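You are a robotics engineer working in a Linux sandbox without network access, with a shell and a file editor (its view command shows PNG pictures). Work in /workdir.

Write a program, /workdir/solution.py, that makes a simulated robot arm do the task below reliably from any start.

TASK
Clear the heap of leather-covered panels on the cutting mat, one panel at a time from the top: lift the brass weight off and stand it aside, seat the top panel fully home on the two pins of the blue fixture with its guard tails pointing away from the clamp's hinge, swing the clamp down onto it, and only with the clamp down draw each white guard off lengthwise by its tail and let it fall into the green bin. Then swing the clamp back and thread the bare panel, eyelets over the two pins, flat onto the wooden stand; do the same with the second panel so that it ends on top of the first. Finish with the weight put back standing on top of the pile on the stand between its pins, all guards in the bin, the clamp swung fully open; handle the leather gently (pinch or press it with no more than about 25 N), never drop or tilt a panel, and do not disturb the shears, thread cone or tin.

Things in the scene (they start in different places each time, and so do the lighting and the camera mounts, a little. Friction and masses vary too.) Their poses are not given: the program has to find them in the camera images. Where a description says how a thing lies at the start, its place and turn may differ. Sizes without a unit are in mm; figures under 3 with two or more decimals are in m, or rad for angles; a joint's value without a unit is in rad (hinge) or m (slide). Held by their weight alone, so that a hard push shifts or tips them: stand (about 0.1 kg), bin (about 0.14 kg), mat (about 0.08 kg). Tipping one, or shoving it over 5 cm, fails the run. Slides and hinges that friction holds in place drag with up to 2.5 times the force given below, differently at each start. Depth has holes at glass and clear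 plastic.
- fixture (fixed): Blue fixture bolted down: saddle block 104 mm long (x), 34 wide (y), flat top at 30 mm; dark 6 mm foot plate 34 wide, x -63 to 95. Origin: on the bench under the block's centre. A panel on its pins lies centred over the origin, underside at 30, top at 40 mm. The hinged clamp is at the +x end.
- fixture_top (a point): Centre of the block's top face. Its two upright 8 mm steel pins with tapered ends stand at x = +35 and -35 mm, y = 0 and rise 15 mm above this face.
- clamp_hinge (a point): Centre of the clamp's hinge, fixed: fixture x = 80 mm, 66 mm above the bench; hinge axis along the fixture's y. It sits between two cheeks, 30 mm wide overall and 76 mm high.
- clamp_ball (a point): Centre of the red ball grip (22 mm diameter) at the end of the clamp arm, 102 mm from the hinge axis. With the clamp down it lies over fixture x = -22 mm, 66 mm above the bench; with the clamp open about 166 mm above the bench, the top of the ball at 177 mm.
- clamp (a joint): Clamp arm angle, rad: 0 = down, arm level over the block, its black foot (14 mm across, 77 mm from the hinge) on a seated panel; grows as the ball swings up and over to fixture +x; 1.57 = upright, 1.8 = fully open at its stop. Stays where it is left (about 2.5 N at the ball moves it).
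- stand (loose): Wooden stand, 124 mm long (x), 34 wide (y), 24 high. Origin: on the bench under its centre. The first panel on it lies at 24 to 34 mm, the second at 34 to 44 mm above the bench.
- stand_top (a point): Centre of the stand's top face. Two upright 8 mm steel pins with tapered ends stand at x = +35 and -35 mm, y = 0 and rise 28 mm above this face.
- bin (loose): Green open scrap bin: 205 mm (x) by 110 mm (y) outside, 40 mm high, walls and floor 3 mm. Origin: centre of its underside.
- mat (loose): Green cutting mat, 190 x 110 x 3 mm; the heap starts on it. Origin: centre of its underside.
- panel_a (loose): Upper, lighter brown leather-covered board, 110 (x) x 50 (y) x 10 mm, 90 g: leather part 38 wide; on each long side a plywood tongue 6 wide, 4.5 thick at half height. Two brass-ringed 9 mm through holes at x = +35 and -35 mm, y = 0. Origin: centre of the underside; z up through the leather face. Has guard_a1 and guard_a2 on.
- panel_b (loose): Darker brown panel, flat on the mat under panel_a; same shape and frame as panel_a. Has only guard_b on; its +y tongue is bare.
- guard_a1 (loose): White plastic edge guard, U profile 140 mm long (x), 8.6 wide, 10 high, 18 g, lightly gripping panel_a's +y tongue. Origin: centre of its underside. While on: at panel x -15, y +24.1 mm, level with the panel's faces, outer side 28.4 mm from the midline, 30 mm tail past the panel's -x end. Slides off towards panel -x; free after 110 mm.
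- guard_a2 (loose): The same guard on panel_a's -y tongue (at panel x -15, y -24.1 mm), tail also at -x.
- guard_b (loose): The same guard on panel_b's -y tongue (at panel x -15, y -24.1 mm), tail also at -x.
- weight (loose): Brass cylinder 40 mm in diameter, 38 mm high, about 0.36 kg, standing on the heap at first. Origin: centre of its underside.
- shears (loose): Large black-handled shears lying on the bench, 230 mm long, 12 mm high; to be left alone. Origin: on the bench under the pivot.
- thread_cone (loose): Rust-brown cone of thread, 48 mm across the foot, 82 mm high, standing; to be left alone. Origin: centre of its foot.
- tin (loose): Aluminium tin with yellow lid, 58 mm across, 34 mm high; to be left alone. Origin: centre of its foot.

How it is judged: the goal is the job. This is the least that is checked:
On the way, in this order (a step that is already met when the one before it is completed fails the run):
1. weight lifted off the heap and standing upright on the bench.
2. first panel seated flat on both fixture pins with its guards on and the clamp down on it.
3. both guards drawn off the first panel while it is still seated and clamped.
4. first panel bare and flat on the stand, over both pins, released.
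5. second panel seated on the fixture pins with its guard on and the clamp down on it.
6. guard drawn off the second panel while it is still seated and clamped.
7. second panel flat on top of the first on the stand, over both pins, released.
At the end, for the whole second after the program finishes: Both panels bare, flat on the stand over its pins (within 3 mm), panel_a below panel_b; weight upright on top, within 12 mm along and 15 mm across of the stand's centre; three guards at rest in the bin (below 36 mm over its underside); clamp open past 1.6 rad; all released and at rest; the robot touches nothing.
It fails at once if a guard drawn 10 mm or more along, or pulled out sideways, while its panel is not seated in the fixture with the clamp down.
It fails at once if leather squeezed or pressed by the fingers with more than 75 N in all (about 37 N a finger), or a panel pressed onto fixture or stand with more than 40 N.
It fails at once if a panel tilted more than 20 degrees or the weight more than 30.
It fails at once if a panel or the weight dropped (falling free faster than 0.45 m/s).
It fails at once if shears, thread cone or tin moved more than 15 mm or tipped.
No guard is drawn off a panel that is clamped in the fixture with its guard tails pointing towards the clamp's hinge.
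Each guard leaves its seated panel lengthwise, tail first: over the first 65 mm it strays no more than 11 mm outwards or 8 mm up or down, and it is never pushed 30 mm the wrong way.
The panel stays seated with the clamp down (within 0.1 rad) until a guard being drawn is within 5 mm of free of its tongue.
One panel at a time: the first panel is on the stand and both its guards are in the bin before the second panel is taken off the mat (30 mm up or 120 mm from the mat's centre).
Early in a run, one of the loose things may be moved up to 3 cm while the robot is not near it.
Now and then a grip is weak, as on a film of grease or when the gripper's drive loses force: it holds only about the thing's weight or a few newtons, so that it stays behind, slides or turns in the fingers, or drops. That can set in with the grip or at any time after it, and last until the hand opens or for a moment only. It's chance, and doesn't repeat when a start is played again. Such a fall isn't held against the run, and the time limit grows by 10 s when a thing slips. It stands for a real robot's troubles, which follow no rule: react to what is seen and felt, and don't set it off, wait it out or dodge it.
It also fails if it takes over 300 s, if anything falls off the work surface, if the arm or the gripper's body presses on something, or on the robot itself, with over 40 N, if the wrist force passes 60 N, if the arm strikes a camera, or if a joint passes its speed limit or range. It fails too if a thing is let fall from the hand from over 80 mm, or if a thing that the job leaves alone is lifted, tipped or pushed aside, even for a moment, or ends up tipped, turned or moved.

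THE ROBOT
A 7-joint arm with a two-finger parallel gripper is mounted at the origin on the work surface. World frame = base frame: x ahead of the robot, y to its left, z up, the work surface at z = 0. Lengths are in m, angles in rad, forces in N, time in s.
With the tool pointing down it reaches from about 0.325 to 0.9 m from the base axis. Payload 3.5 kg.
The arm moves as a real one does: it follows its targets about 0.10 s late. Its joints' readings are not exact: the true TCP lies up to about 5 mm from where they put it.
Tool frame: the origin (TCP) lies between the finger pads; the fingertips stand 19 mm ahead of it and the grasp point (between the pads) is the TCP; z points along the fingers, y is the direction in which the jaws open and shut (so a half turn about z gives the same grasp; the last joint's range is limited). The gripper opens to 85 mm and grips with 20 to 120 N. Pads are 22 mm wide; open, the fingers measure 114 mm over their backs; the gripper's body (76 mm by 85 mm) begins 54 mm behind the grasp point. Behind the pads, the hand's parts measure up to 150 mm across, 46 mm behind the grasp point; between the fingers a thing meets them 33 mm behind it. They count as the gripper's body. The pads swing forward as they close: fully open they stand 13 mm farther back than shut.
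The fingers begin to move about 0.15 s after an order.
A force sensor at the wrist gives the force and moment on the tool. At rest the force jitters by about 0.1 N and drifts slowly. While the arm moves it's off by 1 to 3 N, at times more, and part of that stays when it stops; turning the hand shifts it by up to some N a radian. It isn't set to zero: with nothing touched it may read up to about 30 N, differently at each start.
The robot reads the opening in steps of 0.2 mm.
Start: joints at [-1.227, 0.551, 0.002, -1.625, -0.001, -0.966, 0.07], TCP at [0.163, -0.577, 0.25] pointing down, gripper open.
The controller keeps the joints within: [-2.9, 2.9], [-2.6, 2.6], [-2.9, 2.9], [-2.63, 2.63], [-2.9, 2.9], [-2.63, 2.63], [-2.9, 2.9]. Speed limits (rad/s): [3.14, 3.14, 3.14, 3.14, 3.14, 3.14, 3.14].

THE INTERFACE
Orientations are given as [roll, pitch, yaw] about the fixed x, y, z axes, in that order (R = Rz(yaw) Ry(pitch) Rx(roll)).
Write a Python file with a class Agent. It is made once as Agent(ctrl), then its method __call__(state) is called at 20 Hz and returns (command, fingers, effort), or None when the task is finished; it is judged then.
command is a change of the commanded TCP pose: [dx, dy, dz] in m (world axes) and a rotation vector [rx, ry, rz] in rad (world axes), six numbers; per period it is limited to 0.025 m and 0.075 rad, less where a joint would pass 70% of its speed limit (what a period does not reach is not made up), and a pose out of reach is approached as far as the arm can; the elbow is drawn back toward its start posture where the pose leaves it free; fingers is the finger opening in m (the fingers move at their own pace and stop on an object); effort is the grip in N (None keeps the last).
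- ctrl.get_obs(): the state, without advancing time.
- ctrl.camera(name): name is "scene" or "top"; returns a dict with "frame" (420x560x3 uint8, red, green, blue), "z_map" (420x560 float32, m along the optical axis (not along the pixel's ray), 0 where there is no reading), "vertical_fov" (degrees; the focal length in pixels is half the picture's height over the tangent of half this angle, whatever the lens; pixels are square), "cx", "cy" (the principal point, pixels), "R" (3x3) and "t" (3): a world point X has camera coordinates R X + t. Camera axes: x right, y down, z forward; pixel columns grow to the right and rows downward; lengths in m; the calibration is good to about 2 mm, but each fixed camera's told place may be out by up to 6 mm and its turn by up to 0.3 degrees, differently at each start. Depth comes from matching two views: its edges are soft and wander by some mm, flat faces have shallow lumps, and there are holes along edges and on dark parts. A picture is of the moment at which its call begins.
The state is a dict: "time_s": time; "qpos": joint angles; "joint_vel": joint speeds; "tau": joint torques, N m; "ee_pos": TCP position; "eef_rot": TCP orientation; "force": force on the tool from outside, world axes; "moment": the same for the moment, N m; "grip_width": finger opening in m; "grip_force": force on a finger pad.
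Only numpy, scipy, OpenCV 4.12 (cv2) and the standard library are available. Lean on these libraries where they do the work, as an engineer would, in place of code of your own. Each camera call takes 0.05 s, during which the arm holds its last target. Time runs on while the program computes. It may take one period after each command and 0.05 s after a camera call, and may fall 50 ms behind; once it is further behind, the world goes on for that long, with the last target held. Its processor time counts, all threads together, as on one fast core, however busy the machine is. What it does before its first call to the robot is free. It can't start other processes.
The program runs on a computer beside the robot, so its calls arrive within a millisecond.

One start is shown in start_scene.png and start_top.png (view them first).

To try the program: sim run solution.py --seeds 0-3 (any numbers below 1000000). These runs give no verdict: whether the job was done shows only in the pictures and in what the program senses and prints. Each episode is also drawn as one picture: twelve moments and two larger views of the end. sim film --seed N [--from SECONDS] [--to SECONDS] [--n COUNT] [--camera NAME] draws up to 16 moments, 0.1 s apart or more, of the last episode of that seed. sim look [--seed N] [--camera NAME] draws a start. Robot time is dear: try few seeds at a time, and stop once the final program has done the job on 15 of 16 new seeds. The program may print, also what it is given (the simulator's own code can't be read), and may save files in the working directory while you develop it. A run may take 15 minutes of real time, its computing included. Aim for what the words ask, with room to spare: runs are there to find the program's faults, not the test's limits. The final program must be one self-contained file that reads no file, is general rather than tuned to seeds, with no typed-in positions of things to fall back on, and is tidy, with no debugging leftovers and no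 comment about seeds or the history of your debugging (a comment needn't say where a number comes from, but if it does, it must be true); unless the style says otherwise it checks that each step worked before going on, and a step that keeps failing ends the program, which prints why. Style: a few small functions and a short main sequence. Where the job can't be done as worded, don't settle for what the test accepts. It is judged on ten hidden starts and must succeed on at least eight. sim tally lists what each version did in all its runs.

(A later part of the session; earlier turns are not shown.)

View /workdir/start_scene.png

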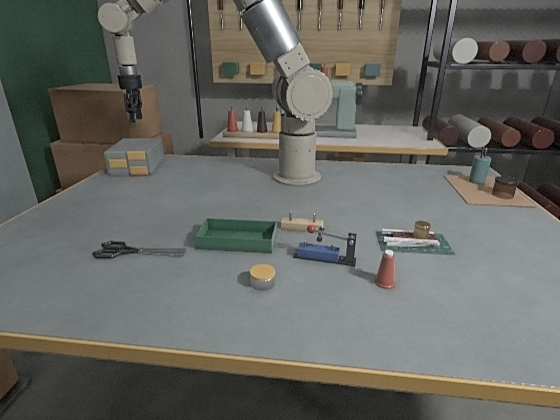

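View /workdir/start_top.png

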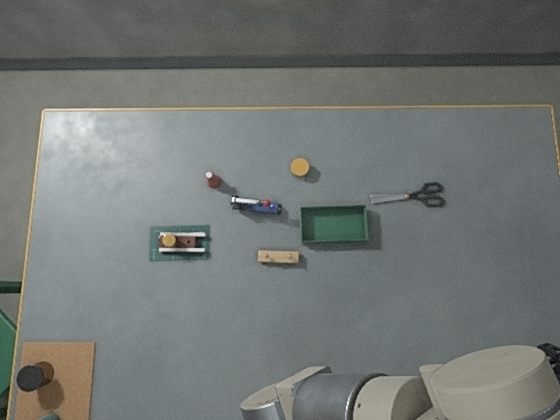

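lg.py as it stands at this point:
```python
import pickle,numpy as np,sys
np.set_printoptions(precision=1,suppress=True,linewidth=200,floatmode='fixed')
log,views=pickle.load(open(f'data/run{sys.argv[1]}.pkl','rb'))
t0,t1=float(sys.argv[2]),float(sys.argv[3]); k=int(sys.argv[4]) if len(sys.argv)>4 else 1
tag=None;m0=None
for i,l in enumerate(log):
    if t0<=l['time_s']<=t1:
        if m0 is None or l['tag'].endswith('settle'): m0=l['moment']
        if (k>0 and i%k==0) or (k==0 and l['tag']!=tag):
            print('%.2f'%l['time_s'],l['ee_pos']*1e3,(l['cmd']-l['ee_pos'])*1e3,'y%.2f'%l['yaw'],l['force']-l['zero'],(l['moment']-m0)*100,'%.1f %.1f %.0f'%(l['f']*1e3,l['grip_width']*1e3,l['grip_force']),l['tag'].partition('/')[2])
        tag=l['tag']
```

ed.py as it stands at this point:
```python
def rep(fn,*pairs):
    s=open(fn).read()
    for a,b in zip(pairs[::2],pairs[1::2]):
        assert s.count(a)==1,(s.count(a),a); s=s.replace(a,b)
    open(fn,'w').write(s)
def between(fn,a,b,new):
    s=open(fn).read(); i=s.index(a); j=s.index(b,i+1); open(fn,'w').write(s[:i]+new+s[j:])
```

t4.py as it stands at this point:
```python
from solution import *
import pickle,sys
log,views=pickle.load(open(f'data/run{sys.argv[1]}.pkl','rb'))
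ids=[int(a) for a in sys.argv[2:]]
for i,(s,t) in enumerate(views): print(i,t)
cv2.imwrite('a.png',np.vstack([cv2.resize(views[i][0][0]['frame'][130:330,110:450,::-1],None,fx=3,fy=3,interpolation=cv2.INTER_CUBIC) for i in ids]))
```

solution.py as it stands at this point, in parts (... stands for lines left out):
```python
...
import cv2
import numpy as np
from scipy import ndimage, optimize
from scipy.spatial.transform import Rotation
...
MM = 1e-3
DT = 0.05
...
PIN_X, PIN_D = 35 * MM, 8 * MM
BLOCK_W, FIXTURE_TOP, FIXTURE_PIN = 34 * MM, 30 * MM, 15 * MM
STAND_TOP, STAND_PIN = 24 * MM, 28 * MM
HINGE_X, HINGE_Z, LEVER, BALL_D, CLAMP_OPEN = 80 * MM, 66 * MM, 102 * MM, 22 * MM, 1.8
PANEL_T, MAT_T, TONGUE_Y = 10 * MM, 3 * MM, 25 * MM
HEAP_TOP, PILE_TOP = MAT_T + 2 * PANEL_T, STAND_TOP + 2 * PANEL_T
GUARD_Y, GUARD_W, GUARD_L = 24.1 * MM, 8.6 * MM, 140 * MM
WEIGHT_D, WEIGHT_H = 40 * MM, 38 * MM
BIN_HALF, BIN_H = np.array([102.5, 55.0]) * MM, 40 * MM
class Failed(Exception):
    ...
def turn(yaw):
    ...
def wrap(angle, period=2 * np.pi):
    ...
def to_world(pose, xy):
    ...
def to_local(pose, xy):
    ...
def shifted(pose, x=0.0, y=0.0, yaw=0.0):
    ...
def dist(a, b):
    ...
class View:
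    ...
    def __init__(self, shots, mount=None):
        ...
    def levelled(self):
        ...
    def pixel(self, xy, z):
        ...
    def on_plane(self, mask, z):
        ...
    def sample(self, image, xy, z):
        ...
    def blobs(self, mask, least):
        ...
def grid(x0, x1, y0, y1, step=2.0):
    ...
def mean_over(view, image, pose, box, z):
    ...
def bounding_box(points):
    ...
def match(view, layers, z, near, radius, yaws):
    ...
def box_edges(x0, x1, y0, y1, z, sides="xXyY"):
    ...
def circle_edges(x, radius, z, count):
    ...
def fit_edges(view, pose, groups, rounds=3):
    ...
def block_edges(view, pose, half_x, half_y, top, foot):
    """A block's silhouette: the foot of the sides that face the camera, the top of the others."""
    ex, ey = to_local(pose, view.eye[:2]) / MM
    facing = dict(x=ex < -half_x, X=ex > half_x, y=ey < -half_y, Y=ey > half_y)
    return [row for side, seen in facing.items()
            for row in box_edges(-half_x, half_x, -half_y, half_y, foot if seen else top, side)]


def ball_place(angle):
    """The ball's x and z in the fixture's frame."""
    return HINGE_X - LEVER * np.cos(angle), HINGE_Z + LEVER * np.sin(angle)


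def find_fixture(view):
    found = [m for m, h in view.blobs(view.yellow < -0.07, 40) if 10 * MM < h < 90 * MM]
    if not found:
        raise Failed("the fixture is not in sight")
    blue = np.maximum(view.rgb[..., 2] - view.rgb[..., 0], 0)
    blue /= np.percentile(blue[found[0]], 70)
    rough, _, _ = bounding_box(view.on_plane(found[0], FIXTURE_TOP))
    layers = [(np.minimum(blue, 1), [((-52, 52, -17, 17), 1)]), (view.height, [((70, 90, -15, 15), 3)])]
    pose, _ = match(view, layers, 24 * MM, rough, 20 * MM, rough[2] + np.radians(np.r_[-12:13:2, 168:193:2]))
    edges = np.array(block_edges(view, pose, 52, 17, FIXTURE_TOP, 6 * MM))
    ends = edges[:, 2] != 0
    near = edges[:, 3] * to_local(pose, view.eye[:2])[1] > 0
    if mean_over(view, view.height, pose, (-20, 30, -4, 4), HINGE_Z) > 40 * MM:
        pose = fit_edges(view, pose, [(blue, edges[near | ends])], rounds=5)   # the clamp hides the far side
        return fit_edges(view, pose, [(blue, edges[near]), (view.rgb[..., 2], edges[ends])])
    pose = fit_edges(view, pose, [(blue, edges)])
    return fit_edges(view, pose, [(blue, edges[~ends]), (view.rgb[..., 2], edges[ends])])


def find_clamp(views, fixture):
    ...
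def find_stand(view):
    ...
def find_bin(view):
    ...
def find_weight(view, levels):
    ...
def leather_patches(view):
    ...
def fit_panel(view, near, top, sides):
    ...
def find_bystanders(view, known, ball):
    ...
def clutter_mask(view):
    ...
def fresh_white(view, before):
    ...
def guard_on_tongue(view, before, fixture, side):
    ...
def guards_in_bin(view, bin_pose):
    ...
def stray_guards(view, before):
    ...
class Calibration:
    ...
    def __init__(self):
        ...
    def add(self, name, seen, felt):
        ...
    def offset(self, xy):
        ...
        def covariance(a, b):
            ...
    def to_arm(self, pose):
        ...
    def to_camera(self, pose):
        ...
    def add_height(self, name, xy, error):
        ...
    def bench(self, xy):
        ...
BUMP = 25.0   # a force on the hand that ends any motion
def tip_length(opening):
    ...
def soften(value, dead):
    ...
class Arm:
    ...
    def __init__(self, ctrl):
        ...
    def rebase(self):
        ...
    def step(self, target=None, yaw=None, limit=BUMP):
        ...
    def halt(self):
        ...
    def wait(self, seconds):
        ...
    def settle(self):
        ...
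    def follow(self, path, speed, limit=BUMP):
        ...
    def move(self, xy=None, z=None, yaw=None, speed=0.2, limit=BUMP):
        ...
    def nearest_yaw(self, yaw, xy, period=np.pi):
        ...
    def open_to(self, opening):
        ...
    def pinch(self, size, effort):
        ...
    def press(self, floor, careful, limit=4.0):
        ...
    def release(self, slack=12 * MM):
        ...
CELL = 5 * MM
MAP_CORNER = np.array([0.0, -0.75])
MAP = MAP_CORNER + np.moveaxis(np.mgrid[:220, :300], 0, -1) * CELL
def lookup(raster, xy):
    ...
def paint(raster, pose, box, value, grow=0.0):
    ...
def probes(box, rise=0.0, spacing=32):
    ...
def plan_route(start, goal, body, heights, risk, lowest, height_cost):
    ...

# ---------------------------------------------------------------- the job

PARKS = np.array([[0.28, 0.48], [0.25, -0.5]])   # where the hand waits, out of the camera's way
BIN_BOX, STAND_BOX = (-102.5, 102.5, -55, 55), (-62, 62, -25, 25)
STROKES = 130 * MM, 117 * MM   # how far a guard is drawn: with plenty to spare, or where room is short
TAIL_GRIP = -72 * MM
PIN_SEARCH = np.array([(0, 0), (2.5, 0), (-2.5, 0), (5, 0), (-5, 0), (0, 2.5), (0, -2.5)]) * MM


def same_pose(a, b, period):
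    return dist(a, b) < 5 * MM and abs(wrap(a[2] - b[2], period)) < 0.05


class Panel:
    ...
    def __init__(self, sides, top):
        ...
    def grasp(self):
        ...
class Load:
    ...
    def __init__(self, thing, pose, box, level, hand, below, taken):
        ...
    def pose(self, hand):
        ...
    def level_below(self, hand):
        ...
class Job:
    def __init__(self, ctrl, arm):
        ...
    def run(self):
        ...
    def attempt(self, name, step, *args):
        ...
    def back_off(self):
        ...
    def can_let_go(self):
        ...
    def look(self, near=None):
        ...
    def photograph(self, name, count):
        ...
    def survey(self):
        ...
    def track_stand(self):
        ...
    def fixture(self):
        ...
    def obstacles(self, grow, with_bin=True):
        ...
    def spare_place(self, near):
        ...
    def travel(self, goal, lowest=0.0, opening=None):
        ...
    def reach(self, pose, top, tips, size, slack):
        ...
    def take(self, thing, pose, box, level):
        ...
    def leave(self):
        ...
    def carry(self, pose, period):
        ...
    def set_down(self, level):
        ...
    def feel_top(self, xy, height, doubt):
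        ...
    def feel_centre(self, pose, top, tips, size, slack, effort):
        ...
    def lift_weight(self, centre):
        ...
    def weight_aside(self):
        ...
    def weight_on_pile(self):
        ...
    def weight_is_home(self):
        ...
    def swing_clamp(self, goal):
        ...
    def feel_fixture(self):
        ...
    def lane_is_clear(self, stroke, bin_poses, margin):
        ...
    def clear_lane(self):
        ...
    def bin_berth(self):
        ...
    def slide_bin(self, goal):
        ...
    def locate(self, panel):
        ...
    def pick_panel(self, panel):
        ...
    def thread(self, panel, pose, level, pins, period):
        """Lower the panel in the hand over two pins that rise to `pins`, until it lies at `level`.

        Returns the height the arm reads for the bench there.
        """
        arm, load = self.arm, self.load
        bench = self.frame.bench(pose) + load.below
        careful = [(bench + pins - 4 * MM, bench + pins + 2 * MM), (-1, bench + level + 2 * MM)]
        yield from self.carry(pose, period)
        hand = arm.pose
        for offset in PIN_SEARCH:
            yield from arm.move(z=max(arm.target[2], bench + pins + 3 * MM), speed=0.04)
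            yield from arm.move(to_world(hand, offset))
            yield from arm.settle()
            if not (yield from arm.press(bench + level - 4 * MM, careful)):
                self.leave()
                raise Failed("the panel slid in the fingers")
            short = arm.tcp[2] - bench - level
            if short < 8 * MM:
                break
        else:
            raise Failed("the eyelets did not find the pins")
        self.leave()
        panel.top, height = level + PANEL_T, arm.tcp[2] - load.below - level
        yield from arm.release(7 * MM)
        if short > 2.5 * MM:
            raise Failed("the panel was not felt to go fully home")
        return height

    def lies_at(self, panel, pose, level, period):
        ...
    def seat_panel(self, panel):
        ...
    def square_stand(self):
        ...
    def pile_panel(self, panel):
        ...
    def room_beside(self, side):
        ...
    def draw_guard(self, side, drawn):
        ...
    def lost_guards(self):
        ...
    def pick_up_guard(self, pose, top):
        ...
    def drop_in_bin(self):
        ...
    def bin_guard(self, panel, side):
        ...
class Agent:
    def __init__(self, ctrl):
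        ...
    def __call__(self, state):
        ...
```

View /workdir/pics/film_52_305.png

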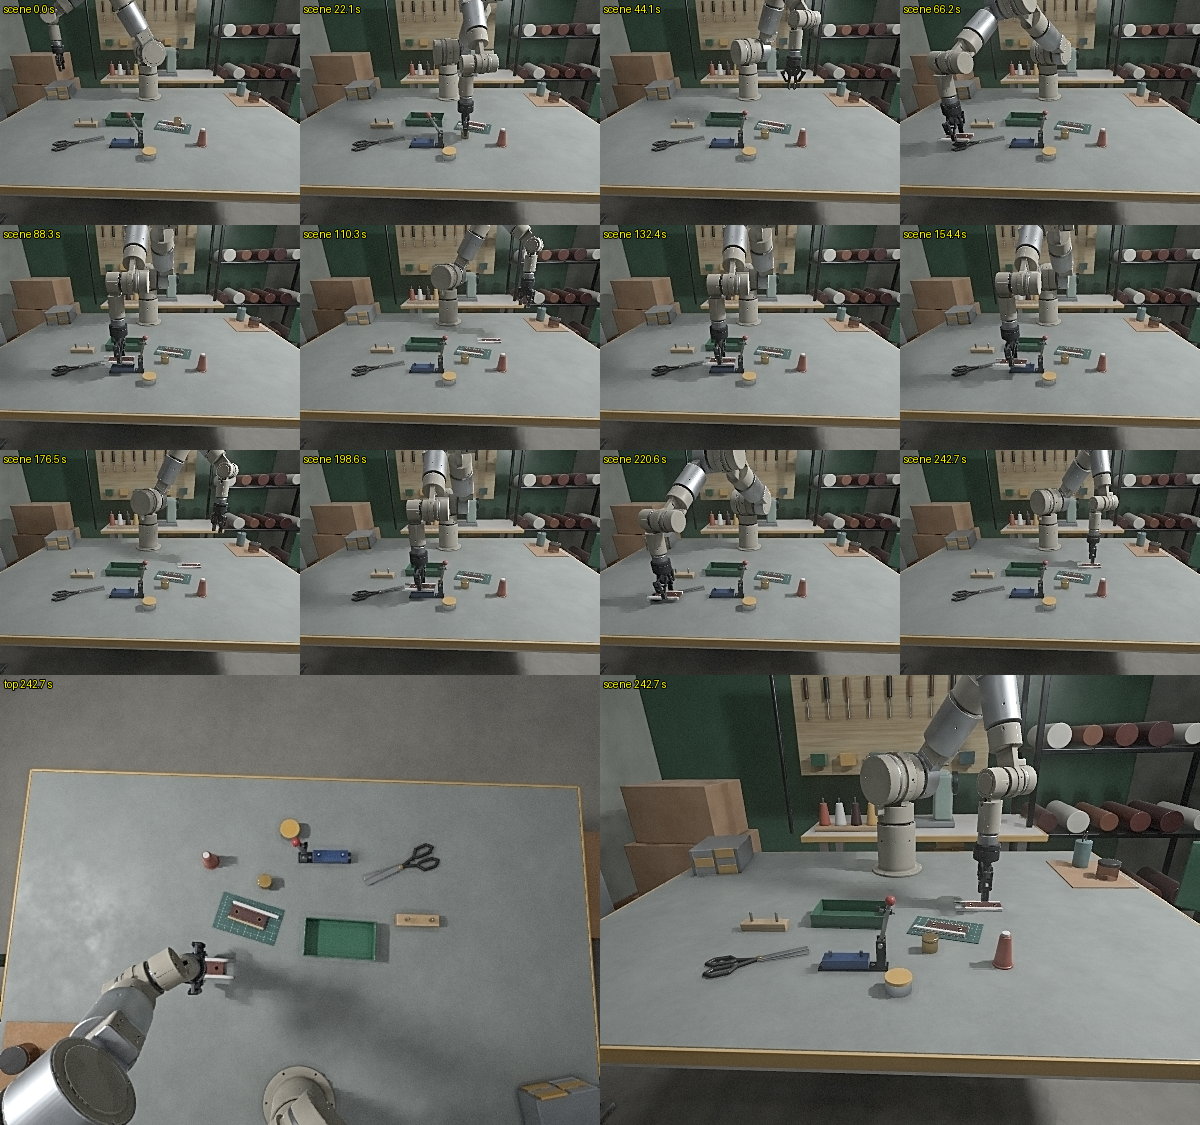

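```bash
cd /workdir && python3 lg.py 305 33 43 3 | cut -c1-170; cat > t13.py <<'E'
from solution import *
import pickle,sys
log,views=pickle.load(open(f'data/run{sys.argv[1]}.pkl','rb'))
r=[]
for i in range(0,min(len(views),10),2):
    v=View(views[i][0]); f=find_fixture(v); print(i,views[i][1],f.round(4))
    p=np.clip(v.sample(v.rgb*130,to_world(f,grid(-100,120,-40,40,.3)),.03),0,255).astype(np.uint8)[...,::-1].copy()
    q=lambda x,y:(int((x+100)/.3),int((y+40)/.3))
    cv2.rectangle(p,q(-52,-17),q(52,17),(0,0,255))
    for x in(-35,35): cv2.circle(p,q(x,0),13,(0,255,0))
    r.append(p)
cv2.imwrite('a.png',np.vstack(r))
E
python3 t13.py 305; sim film --seed 305 --from 52 --to 56 --n 4 --camera scene
```

View /workdir/a.png

```text
33.01 [701.0  33.6 166.7] [ 0.4 -0.3 -0.1] y-1.56 [-0.1  0.0  0.0] [0.0 0.0 0.0] 36.2 26.2 0 release
33.16 [701.1  34.2 166.7] [ 0.3 -0.8  4.4] y-1.56 [-0.1 -0.3 -0.3] [-1.7  0.1 -0.3] 36.2 36.3 0 reach/travel
33.31 [699.3  34.0 170.2] [ 2.1 -0.6 28.5] y-1.56 [-0.2 -0.5 -2.5] [-0.8  1.9 -0.2] 36.2 36.3 0 reach/travel
33.46 [701.2  33.5 198.9] [ 0.2 -0.2 20.2] y-1.56 [-0.4  0.2 -0.2] [-0.6 -0.4 -0.9] 36.2 36.3 0 reach/travel
33.61 [703.3  33.5 222.2] [-1.8 -1.8 -2.3] y-1.56 [ 0.4 -0.0  1.9] [-1.4 -1.4 -0.2] 22.0 36.3 0 reach/travel
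33.76 [701.5  32.4 220.1] [  0.2 -19.7  -0.1] y-1.56 [-0.5  0.6 -0.6] [ 5.5 -0.1 -0.5] 22.0 30.4 0 reach/travel
33.91 [701.7  13.5 219.3] [  0.6 -47.7  -0.7] y-1.56 [ 0.6  2.1 -0.0] [12.5 -0.1 -1.1] 22.0 22.0 0 reach/travel
34.06 [702.5 -35.0 217.3] [  0.4 -42.4 -28.0] y-1.56 [-1.2 -2.0  1.2] [-2.3  4.1 -0.4] 22.0 22.0 0 reach/travel
34.21 [702.6 -79.6 189.8] [  0.7 -20.4 -18.4] y-1.56 [ 0.2 -0.3 -0.2] [-5.6 -0.1  0.2] 22.0 22.0 0 reach/travel
34.36 [ 701.2 -102.7  169.0] [ 2.1 -1.1 -0.8] y-1.56 [-0.9 -0.5 -1.3] [-10.5   0.4  -0.4] 22.0 22.0 0 reach/travel
34.51 [ 703.4 -103.6  168.3] [-0.1 -0.2 -5.6] y-1.56 [ 0.1  0.2 -0.2] [ 1.7 -0.9 -0.3] 22.0 22.0 0 reach
34.66 [ 705.2 -103.3  164.9] [ -1.9  -0.5 -21.1] y-1.56 [ 0.0 -0.1  0.5] [-1.9 -0.9  0.3] 22.0 22.0 0 reach
34.81 [ 703.9 -102.1  143.6] [ -0.6  -1.8 -20.8] y-1.56 [-0.8  0.7 -0.4] [0.7 0.4 0.0] 22.0 22.0 0 reach
34.96 [ 703.0 -103.2  120.9] [  0.3  -0.6 -19.1] y-1.56 [-0.5 -0.6  0.2] [-1.3 -0.3  0.0] 22.0 22.0 0 reach
35.11 [ 703.4 -103.5  100.6] [ -0.1  -0.3 -19.4] y-1.56 [-0.7 -0.3  0.8] [-1.0 -0.1 -0.4] 22.0 22.0 0 reach
35.26 [ 703.1 -103.6   80.3] [ 0.2 -0.3 -9.6] y-1.56 [-0.4 -0.1 -0.5] [-1.1 -0.4 -0.6] 22.0 22.0 0 reach
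35.41 [ 702.3 -103.4   69.2] [ 1.1 -0.4  0.3] y-1.56 [-0.0 -0.2  0.0] [-0.4  0.8 -0.4] 22.0 22.0 0 reach
35.56 [ 703.8 -103.9   69.8] [-0.4  0.1 -3.7] y-1.56 [ 0.2 -0.3  0.8] [-0.8 -1.1 -0.9] 22.0 22.0 0 reach
35.71 [ 704.3 -103.9   67.4] [-1.0  0.1 -5.0] y-1.56 [ 0.0 -0.0  1.1] [-0.3 -1.2 -0.4] 22.0 22.0 0 reach
35.86 [ 703.5 -103.8   62.6] [-0.2 -0.0 -3.8] y-1.56 [ 0.0 -0.2  0.8] [-0.5  0.2 -0.2] 22.0 22.0 0 reach
36.01 [ 703.4 -103.8   58.7] [-0.1 -0.0 -3.4] y-1.56 [ 0.0 -0.2  0.7] [-1.1 -0.1 -0.4] 22.0 22.0 0 reach
36.16 [ 703.3 -103.7   55.2] [ 0.0 -0.1 -0.7] y-1.56 [-0.3 -0.4  0.7] [0.0 0.0 0.0] 22.0 22.0 0 pinch/settle
36.31 [ 703.3 -103.8   54.3] [ 0.1 -0.1  0.2] y-1.56 [ 0.0 -0.3  0.7] [0.0 0.0 0.0] 22.0 22.0 0 pinch/settle
36.46 [ 703.2 -103.8   54.3] [ 0.1 -0.0  0.3] y-1.56 [-0.1  0.1 -0.2] [0.6 1.2 0.7] 19.4 22.0 0 pinch
36.61 [ 703.3 -103.8   54.3] [ 0.1 -0.0  0.2] y-1.56 [0.1 0.1 0.1] [0.5 1.2 0.4] 15.5 20.8 0 pinch
36.76 [ 703.3 -103.8   54.4] [ 0.0 -0.0  0.2] y-1.56 [0.2 0.0 0.0] [-0.0  0.7  0.3] 11.6 16.8 0 pinch
36.91 [ 703.3 -103.8   54.4] [ 0.0 -0.1  0.1] y-1.56 [0.2 0.1 0.1] [-0.1  0.2 -0.1] 7.7 13.0 0 pinch
37.06 [ 704.0 -103.7   54.5] [-0.6 -0.1  0.1] y-1.56 [ 2.1 -0.0 -0.6] [ -0.7 -31.5   0.4] 3.8 9.0 1 pinch
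37.21 [ 704.6 -103.7   54.6] [-0.4 -0.1 -0.0] y-1.56 [3.7 0.1 0.5] [  2.9 -73.9   2.2] 1.0 6.5 22 pinch
37.36 [ 704.6 -103.7   54.6] [-0.1 -0.1 -0.0] y-1.56 [ 3.8 -0.3 -4.6] [ -5.7 -74.6   2.0] 1.0 6.5 22 release
37.51 [ 704.6 -103.7   54.6] [-0.0  0.0  0.0] y-1.56 [ 3.6 -0.1 -4.1] [ -2.4 -72.1   1.0] 20.5 6.5 22 release
37.66 [ 704.7 -103.7   54.6] [-0.0  0.0  0.0] y-1.56 [ 3.6  0.0 -4.3] [  2.9 -72.5   1.5] 20.5 6.5 22 release
37.81 [ 703.3 -104.1   54.8] [ 1.3  0.4 -0.2] y-1.55 [ 0.0 -0.0  0.2] [-0.7  1.3 -0.1] 20.5 20.4 0 
37.96 [ 704.0 -103.7   54.7] [ 0.6  0.0 -0.1] y-1.45 [0.1 0.1 0.7] [-1.1 -0.6 -0.1] 20.5 20.4 0 
38.11 [ 703.9 -103.0   53.9] [ 0.7 -0.7  0.7] y-1.28 [ 0.4 -0.0  0.2] [-4.2 -0.3 -3.7] 20.5 20.4 0 
38.26 [ 703.9 -103.6   54.2] [ 0.7 -0.1  0.4] y-1.11 [-0.3 -0.2 -0.2] [-11.0  -2.6  -9.2] 20.5 20.4 0 
38.41 [ 703.9 -103.9   54.4] [0.7 0.2 0.3] y-0.94 [ 0.4 -0.4  0.0] [-16.3  -4.7 -14.5] 20.5 20.4 0 
38.56 [ 703.9 -104.0   54.4] [0.7 0.4 0.2] y-0.77 [0.0 0.1 0.6] [-21.9  -9.0 -21.6] 20.5 20.4 0 
38.71 [ 704.0 -104.2   54.4] [0.7 0.5 0.2] y-0.61 [-0.3 -0.1 -0.4] [-26.9 -13.6 -28.1] 20.5 20.4 0 
38.86 [ 704.2 -104.2   54.4] [0.4 0.6 0.2] y-0.44 [-0.2  1.3  0.0] [-30.4 -18.9 -33.2] 20.5 20.4 0 
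39.01 [ 704.4 -104.3   54.4] [0.2 0.6 0.2] y-0.27 [ 0.7  0.8 -0.7] [-33.3 -25.2 -39.4] 20.5 20.4 0 
39.16 [ 704.4 -104.4   54.5] [0.2 0.7 0.2] y-0.10 [0.1 0.6 0.6] [-35.3 -31.5 -45.2] 20.5 20.4 0 
39.31 [ 704.4 -104.6   54.5] [0.2 0.9 0.2] y-0.00 [-0.0  0.9  0.3] [-36.2 -38.3 -49.4] 20.5 20.4 0 
39.46 [ 704.3 -105.0   54.5] [0.3 1.3 0.1] y0.01 [ 0.1  0.3 -0.1] [0.0 0.0 0.0] 20.5 20.4 0 pinch/settle
39.61 [ 703.9 -104.6   55.0] [ 0.7  0.9 -0.4] y0.01 [0.3 0.9 0.1] [0.0 0.0 0.0] 20.5 20.4 0 pinch/settle
39.76 [ 704.5 -104.0   55.0] [ 0.1  0.3 -0.4] y0.01 [ 0.5  0.7 -0.1] [0.0 0.0 0.0] 20.5 20.4 0 pinch/settle
39.91 [ 704.5 -103.6   54.7] [ 0.1 -0.1 -0.0] y0.01 [-0.0 -0.0  0.1] [-0.4 -0.3  0.2] 19.2 20.4 0 pinch
40.06 [ 704.6 -103.6   54.6] [ 0.0 -0.1  0.0] y0.01 [-0.1 -0.0  0.2] [0.2 0.4 0.1] 15.3 20.4 0 pinch
40.21 [ 704.6 -103.6   54.6] [ 0.0 -0.1  0.0] y0.01 [-0.1 -0.0  0.1] [-0.3  0.2  0.5] 11.4 16.6 0 pinch
40.36 [ 704.6 -104.2   54.6] [ 0.0  0.4 -0.0] y0.01 [ 0.1 -1.0 -0.4] [-19.1  -4.6   1.1] 14.1 12.8 1 pinch
40.51 [ 704.5 -104.5   54.6] [ 0.1 -2.0  0.0] y0.01 [-0.2 -0.2  0.2] [-1.5  0.6 -0.2] 14.1 13.9 0 pinch
40.66 [ 704.9 -105.6   54.5] [-0.3 -1.2  0.1] y0.01 [-0.1 -0.6  0.5] [-1.4 -0.7  0.3] 11.5 14.1 0 pinch
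40.81 [ 704.8 -106.7   54.5] [-0.1 -0.1  0.1] y0.01 [ 0.0 -0.0 -0.0] [-0.1  0.3  0.2] 7.6 12.8 0 pinch
40.96 [ 704.8 -106.4   54.6] [-0.1 -0.4  0.0] y0.01 [-0.1  0.1  0.0] [-0.4  0.5 -0.8] 3.7 9.0 0 pinch
41.11 [ 704.8 -106.7   54.6] [-0.1 -0.0 -0.0] y0.01 [ 0.2 -0.4  1.1] [-7.5 -3.3  0.7] 1.0 6.5 21 pinch
41.26 [ 704.8 -106.7   54.6] [-0.1 -0.0  0.0] y0.01 [ 0.2 -0.5  0.2] [-9.0 -2.4  0.5] 1.0 6.5 21 release
41.41 [ 704.8 -106.7   54.6] [0.0 0.0 0.0] y0.01 [-0.4 -0.4  0.6] [-10.0   7.1   0.4] 18.5 6.5 21 release
41.56 [ 704.8 -106.7   54.6] [0.0 0.0 0.0] y0.01 [-0.5 -0.7  0.7] [-11.1   8.1   1.2] 18.5 6.5 21 release
41.71 [ 705.0 -106.3   54.5] [-0.2 -0.5  1.8] y0.01 [-0.0 -0.0  0.2] [-0.4 -0.3  0.2] 18.5 18.5 0 look/travel
41.86 [ 704.0 -106.3   55.7] [ 0.8 -0.4 18.2] y0.01 [ 0.3 -0.0 -0.5] [-1.4 -0.6  0.1] 18.5 18.5 0 look/travel
42.01 [ 703.0 -106.2   72.6] [ 1.8 -0.5 34.6] y0.01 [-0.2 -0.4 -0.8] [-0.1  1.1  0.6] 18.5 18.5 0 look/travel
42.16 [ 705.2 -107.4  109.3] [-0.4  0.7 33.0] y0.01 [-0.0  0.3 -0.0] [ 0.0 -0.9  0.6] 18.5 18.5 0 look/travel
42.31 [ 705.1 -107.5  145.3] [-0.3  0.8 31.8] y0.01 [-0.7 -0.6  0.5] [-0.5  1.1  0.9] 18.5 18.5 0 look/travel
42.46 [ 705.2 -106.9  180.1] [-0.5  0.2 21.6] y0.01 [-1.1  0.9  0.5] [0.7 0.2 0.3] 18.5 18.5 0 look/travel
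42.61 [ 706.3 -107.2  205.4] [-1.5  0.5  1.2] y0.01 [-0.0  0.1  1.3] [-0.5 -0.9  0.5] 18.5 18.5 0 look/travel
42.76 [ 704.8 -106.4  207.3] [-2.5  3.0 -0.7] y0.01 [-0.1 -0.0  0.3] [0.1 1.1 0.7] 18.5 18.5 0 look/travel
42.91 [ 701.5 -103.9  205.2] [-14.5  21.7   1.4] y0.01 [ 0.8 -1.4  0.1] [-8.2 -5.9  0.1] 18.5 18.5 0 look/travel
0  [ 0.6975 -0.0678  1.5804]
2 standing the weight aside/look [ 0.6972 -0.0678  1.5864]
4 standing the weight aside/look [ 0.6974 -0.0678  1.5817]
6 feeling for the fixture/look [ 0.6981 -0.0671  1.5587]
8 seating a panel/look [ 0.6984 -0.0672  1.5504]
picture: /workdir/pics/part_1_305.png
```

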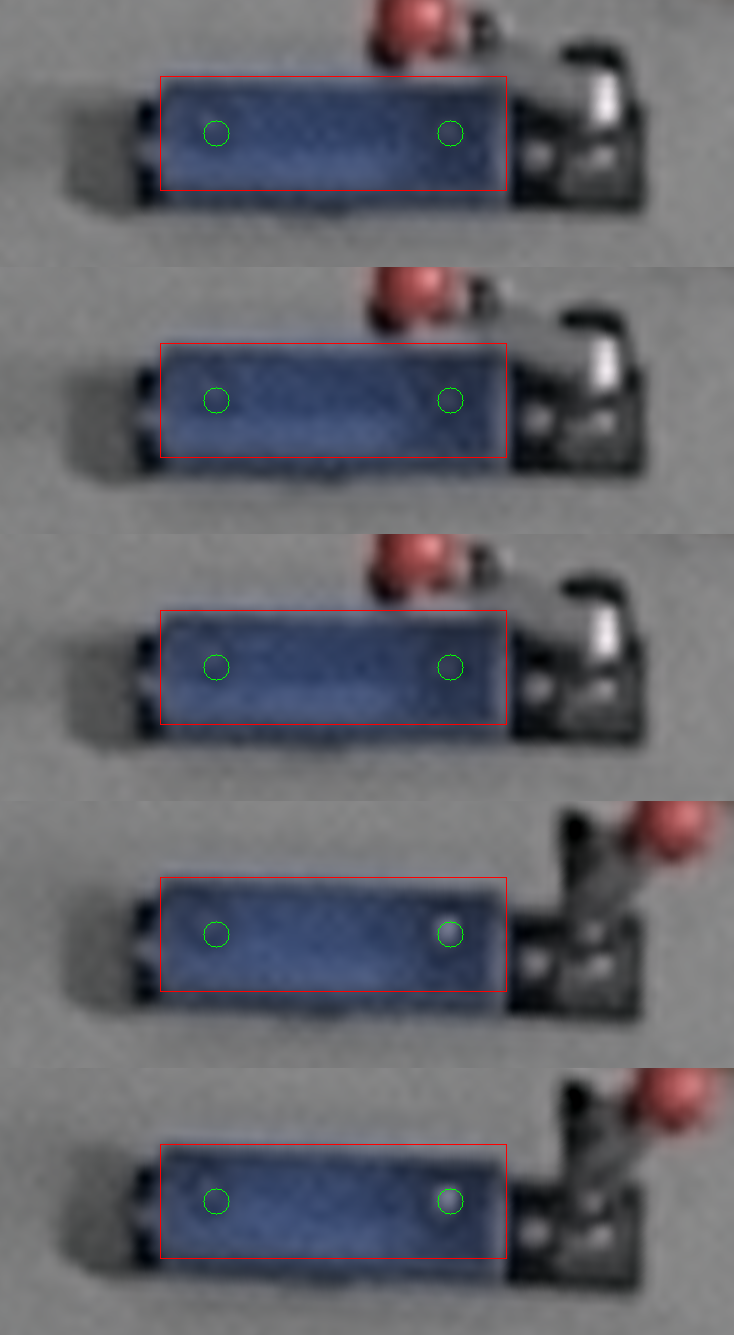

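```bash
cd /workdir && ls data | head -80 | tr '\n' ' '; cat > t14.py <<'E'
from solution import *
import pickle,sys,glob,re
def straighten(view, pose, box, z, image):
    turns=np.radians(np.arange(-2.5,2.51,0.125)); pts=grid(*box,1.0)
    sharp=[np.sum(np.diff(view.sample(image,to_world(shifted(pose,yaw=a),pts),z).mean(1))**2) for a in turns]
    return pose[2]+turns[np.argmax(sharp)]
for fn in sorted(glob.glob('data/run*.pkl')):
    log,views=pickle.load(open(fn,'rb'))
    ids=[i for i in range(0,len(views),2) if views[i][1].startswith(('feeling','piling','putting'))]
    if not ids or len(views[ids[0]][0])<3: continue
    out=[];
    for i in ids[:4]:
        v=View(views[i][0])
        try: f=find_fixture(v)
        except Failed: continue
        out.append((f[2],straighten(v,f,(-48,48,-30,30),.02,v.light),straighten(v,f,(-48,48,-30,30),.02,np.sqrt(v.light))))
    o=np.degrees(np.array(out)); ref=o[:,1].mean()
    ball=[l for l in log if l['tag']=='opening the clamp/release']; pin=[l for l in log if l['tag']=='feeling for the fixture/release']
    t=np.nan
    if ball and pin:
        d=ball[0]['ee_pos']-pin[-1]['ee_pos']; t=wrap(np.degrees(np.arctan2(d[1],d[0]))-ref,360)
    print(fn[8:-4].rjust(4),'%7.1f'%ref,'old',wrap(o[:,0]-ref,360).round(2),'new',(o[:,1]-ref).round(2),(o[:,2]-ref).round(2),'touch %.2f'%t)
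E
python3 t14.py
```

```text
exp.pkl run0.pkl run1.pkl run110.pkl run118.pkl run124.pkl run14.pkl run181.pkl run2.pkl run3.pkl run30.pkl run300.pkl run301.pkl run302.pkl run303.pkl run304.pkl run305.pkl run32.pkl run41.pkl run6.pkl run70.pkl s0.pkl s1.pkl s118.pkl s14.pkl s15.pkl s16.pkl s2.pkl s204.pkl s208.pkl s22.pkl s28.pkl s3.pkl s30.pkl s32.pkl s37.pkl s4.pkl s41.pkl s45.pkl s5.pkl s6.pkl s7.pkl s70.pkl s79.pkl s87.pkl    0    78.3 old [0.75 0.56 0.54 0.91] new [-0.    0.06 -0.21  0.16] [-0.    0.06 -0.21  0.16] touch 0.84
   1    99.8 old [1.19 1.08 1.2  1.04] new [-0.06  0.08 -0.05  0.04] [-0.19 -0.05 -0.05  0.04] touch 0.69
 110    90.1 old [-0.37 -0.25] new [ 0. -0.] [ 0. -0.] touch 0.31
 118    83.9 old [-0.38] new [0.] [0.] touch -0.08
 124    95.0 old [1.12] new [0.] [0.] touch 0.99
  14    97.4 old [1.02 1.16 1.04 1.02] new [ 0.4  -0.21  0.17 -0.35] [ 0.02 -0.34 -0.08 -0.35] touch 1.12
 181    91.6 old [0.56 0.51 0.46 0.47] new [ 0.06 -0.11 -0.04  0.09] [ 0.06 -0.11 -0.04  0.09] touch 1.04
   2    80.6 old [-0.18 -0.42 -0.4   0.38] new [ 0.07 -0.05 -0.15  0.13] [-0.06 -0.05 -0.15  0.13] touch 0.34
   3    91.7 old [0.59 0.84 0.67 0.77] new [-0.03 -0.03  0.05  0.02] [ 0.09 -0.03  0.05  0.02] touch 0.39
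  30    91.8 old [1.36 0.72 0.77 0.91] new [ 0.11  0.09 -0.11 -0.09] [-0.14 -0.03 -0.36 -0.09] touch 0.64
 300    84.1 old [-0.03 -0.12  0.15] new [-0.03  0.01  0.02] [-0.03  0.01  0.02] touch 0.50
 301   100.1 old [0.22 0.33 0.29 0.28] new [-0.16  0.21 -0.08  0.03] [-0.16  0.08 -0.08  0.03] touch 0.07
 302    91.3 old [-0.63 -0.92 -0.58 -0.87] new [-0.   -0.05  0.05  0.  ] [-0.   -0.05  0.05  0.  ] touch 0.28
 303    84.2 old [0.39 0.54 0.13 0.18] new [-0.11  0.17  0.13 -0.19] [ 0.39 -0.08  0.13 -0.19] touch 0.85
 304    93.2 old [ 0.04 -2.35 -1.99  0.42] new [-0.08  0.03 -0.11  0.17] [-0.08  0.03  0.01  0.17] touch 0.07
 305    91.3 old [-2.] new [0.] [0.] touch 0.08
  32    86.1 old [-0.07  0.15  0.01 -0.21] new [-0.2   0.02  0.13  0.04] [-0.07  0.02  0.13  0.04] touch 0.25
  41    97.5 old [-0.88  0.11 -0.65 -0.45] new [ 0.12  0.11 -0.03 -0.2 ] [ 0.12  0.11 -0.03 -0.2 ] touch 0.36
   6    87.5 old [0.] new [0.] [0.13] touch -0.09
  70   100.3 old [0.5] new [0.] [0.] touch 0.69
```

```bash
cd /workdir && cat > t14.py <<'E'
from solution import *
import pickle,sys,glob,re
def straighten(view, pose, box, z, image):
    turns=np.radians(np.arange(-3,3.01,0.125)); pts=grid(*box,1.0)
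    sharp=[np.sum(np.diff(view.sample(image,to_world(shifted(pose,yaw=a),pts),z).mean(1))**2) for a in turns]
    return pose[2]+turns[np.argmax(sharp)]
R=[]
for fn in sorted(glob.glob('data/run*.pkl')):
    log,views=pickle.load(open(fn,'rb'))
    ids=[i for i in range(0,len(views),2) if views[i][1].startswith(('feeling','piling','putting'))]
    if not ids or len(views[ids[0]][0])<3: continue
    v=View(views[ids[0]][0]); f=find_fixture(v)
    ball=[l for l in log if l['tag']=='opening the clamp/release']; pin=[l for l in log if l['tag']=='feeling for the fixture/release']
    d=ball[0]['ee_pos']-pin[-1]['ee_pos']; t=np.arctan2(d[1],d[0])
    s=np.sign(to_local(f,v.eye[:2])[1]); near=sorted([s*8,s*30]); far=sorted([-s*8,-s*30])
    o=[f[2]]+[straighten(v,f,b,.02,im) for b,im in [((-48,48,-30,30),v.light),((-48,48,-30,30),v.rgb[...,0]),((-48,48,*near),v.light),((-48,48,*far),v.light),((-60,92,*near),v.light),((-60,92,-30,30),v.light),((-60,92,-30,30),np.clip(v.light,.5,1))]]
    o=np.degrees(wrap(np.array(o)-t)); R.append(o); print(fn[8:-4].rjust(4),o.round(2))
print(np.mean(R,0).round(2),np.std(R,0).round(2))
E
python3 t14.py
```

```text
   0 [-0.1  -0.85 -0.85 -0.47 -3.1  -1.1  -1.1  -0.72]
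   1 [ 0.5  -0.75 -0.75 -0.88 -0.25 -0.25 -0.13  0.25]
 110 [-0.68 -0.31 -0.56 -0.56  2.32 -0.68 -0.68 -0.68]
 118 [-0.3   0.08  0.08 -0.8   0.08 -0.67 -0.42 -0.42]
 124 [ 0.13 -0.99 -0.99 -0.99 -0.24 -1.49 -1.49 -2.87]
  14 [-0.1  -0.72 -0.72 -1.47 -0.47 -1.47 -1.85 -1.35]
 181 [-0.48 -0.98 -1.11 -0.98 -0.86 -1.23 -1.11 -0.86]
   2 [-0.52 -0.27 -0.27 -0.64  0.11 -0.77 -0.77 -0.64]
   3 [ 0.2  -0.42 -0.42  0.2  -0.67 -0.42 -0.05  0.08]
  30 [ 0.72 -0.53 -0.53 -1.15  1.35 -1.03 -1.65 -1.53]
 300 [-0.54 -0.54 -0.54 -0.54 -3.54 -0.66 -0.66 -0.79]
 301 [ 0.14 -0.23 -0.23 -0.11  1.14 -0.48 -0.48 -0.48]
 302 [-0.91 -0.28 -0.28 -0.16 -2.53 -0.41 -0.53 -0.28]
 303 [-0.46 -0.96 -0.96  0.67 -1.46 -1.21 -0.83 -0.08]
 304 [-0.03 -0.15 -0.15 -0.03 -0.53 -0.53 -0.4  -0.15]
 305 [-2.08 -0.08 -0.08 -0.96  0.42 -0.96 -0.21 -0.08]
  32 [-0.33 -0.45 -0.45 -0.45  2.67 -0.83 -0.95 -0.95]
  41 [-1.24 -0.24 -0.24 -0.11 -0.49 -0.61 -0.49 -0.61]
   6 [ 0.09  0.09  0.09  0.22  2.97 -0.53 -0.41 -0.28]
  70 [-0.19 -0.69 -0.57 -0.94  0.43 -0.82 -0.94 -0.94]
[-0.31 -0.46 -0.48 -0.51 -0.13 -0.81 -0.76 -0.67] [0.61 0.33 0.34 0.53 1.69 0.35 0.48 0.67]
```

```bash
cd /workdir && cat > e1.py <<'E'
from ed import *
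rep('p1_vision.py','''def ball_place(angle):''','''def straighten(view, pose, box, z):
    """Correct the yaw to where the lengthwise edges in a box (mm), shadows and all, line up sharpest."""
    poses = [shifted(pose, yaw=a) for a in np.radians(np.linspace(-3, 3, 49))]
    points = grid(*box, 1.0)
    return max(poses, key=lambda p: np.sum(np.diff(view.sample(view.light, to_world(p, points), z).mean(1)) ** 2))


def ball_place(angle):''','''    return fit_edges(view, pose, [(blue, edges[~ends]), (view.rgb[..., 2], edges[ends])])
''','''    pose = fit_edges(view, pose, [(blue, edges[~ends]), (view.rgb[..., 2], edges[ends])])
    return straighten(view, pose, (-48, 48, -30, 30), 20 * MM)
''')
rep('p3_job.py','''PIN_SEARCH = np.array([(0, 0), (2.5, 0), (-2.5, 0), (5, 0), (-5, 0), (0, 2.5), (0, -2.5)]) * MM
''','''# Where to try when the eyelets miss the pins: along and across (mm), and turned (degrees).
PIN_SEARCH = np.array([(0, 0, 0), (2.5, 0, 0), (-2.5, 0, 0), (0, 1, 1.8), (0, -1, -1.8), (0, 1, -1.8), (0, -1, 1.8),
                       (5, 0, 0), (-5, 0, 0), (0, 3, 0), (0, -3, 0)]) * [MM, MM, np.pi / 180]
''','''            yield from arm.move(to_world(hand, offset))
''','''            yield from arm.move(shifted(hand, *offset), yaw=hand[2] + offset[2])
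''')
E
python3 e1.py; cat p1_vision.py p2_arm.py p3_job.py > solution.py; python3 t4.py 6 8 10 12; cat x_fault.py; cat t12.py
```

View /workdir/a.png

```text
0 
1 
2 standing the weight aside/look
3 standing the weight aside/look
4 standing the weight aside/look
5 standing the weight aside/look
6 feeling for the fixture/look
7 feeling for the fixture/look
8 binning a guard/look
9 binning a guard/look
10 binning a guard/look
11 binning a guard/look
12 binning a guard/look
13 binning a guard/look
14 binning a guard/look
15 binning a guard/look
16 binning a guard/look
17 binning a guard/look

# faults: (tag substring pair, occurrence, delay s, kind)
_B=Agent
class Agent(_B):
    seen={}; active=None; prev=''
    def __call__(s,st):
        tag='/'.join(TAG); t=st['time_s']
        for i,(pat,occ,delay,kind) in enumerate(FAULTS):
            on=tag==pat and s.arm.held is not None; k=s.seen.setdefault(i,[0,False,None])
            if on and not k[1]:
                k[0]+=1
                if k[0]==occ: k[2]=t+delay
            k[1]=on
            L=s.steps.gi_frame.f_locals['self'].load if s.steps.gi_frame else None
            if k[2] is not None and t>=k[2] and on and (L is None or kind=='weak' or L.level_below(s.arm.pose)==0.0):
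                k[2]=None; s.active=(kind,t,st['grip_width']); print('   FAULT',pat,kind,round(t),mm(st['ee_pos']))
        if s.active and s.active[0]=='weak' and t<s.active[1]+.3: st=dict(st,grip_force=1.)
        if s.active and s.active[0]=='drop' and t<s.active[1]+.75 and s.arm.held: st=dict(st,grip_force=s.arm.effort)
        r=_B.__call__(s,st)
        if r and s.active and s.active[0]=='drop' and t<s.active[1]+.4: r=(r[0],s.active[2]+.006,r[2])
        return r
from solution import *
import pickle
for seed in (124,110,14,181,0,1,2,3,30,32,41):
    log,views=pickle.load(open(f'data/run{seed}.pkl','rb')); vs=views[::2]; print(seed)
    for s,t in vs:
        if t.startswith(('feeling','making')): b=View(s); f=find_fixture(b)
        if t.startswith('piling'): b=View(s)
        if t.startswith('binning'):
            v=View(s); print('   ',[guard_on_tongue(v,b,f,k) for k in(1,-1)],round(guards_in_bin(v,find_bin(v)),2),[((to_local(f,p[:2])/MM).round().tolist(),round(float(h),3)) for p,h in stray_guards(v,b)])
class C:
    def __init__(s,d): s.d=d
    def camera(s,n): return s.d[n][0]
    def get_obs(s): return pickle.load(open('data/s0.pkl','rb'))['st']
log,views=pickle.load(open('data/run70.pkl','rb')); c=C(dict(top=views[6][0],scene=views[7][0])); j=Job(c,Arm(c)); j.survey(); j.bin_start=j.bin
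print(j.bin_berth(),(to_local(j.fixture,j.bin[:2])/MM), to_local(j.bin,j.stand[:2])/MM,to_local(j.bin,j.weight)/MM)
```

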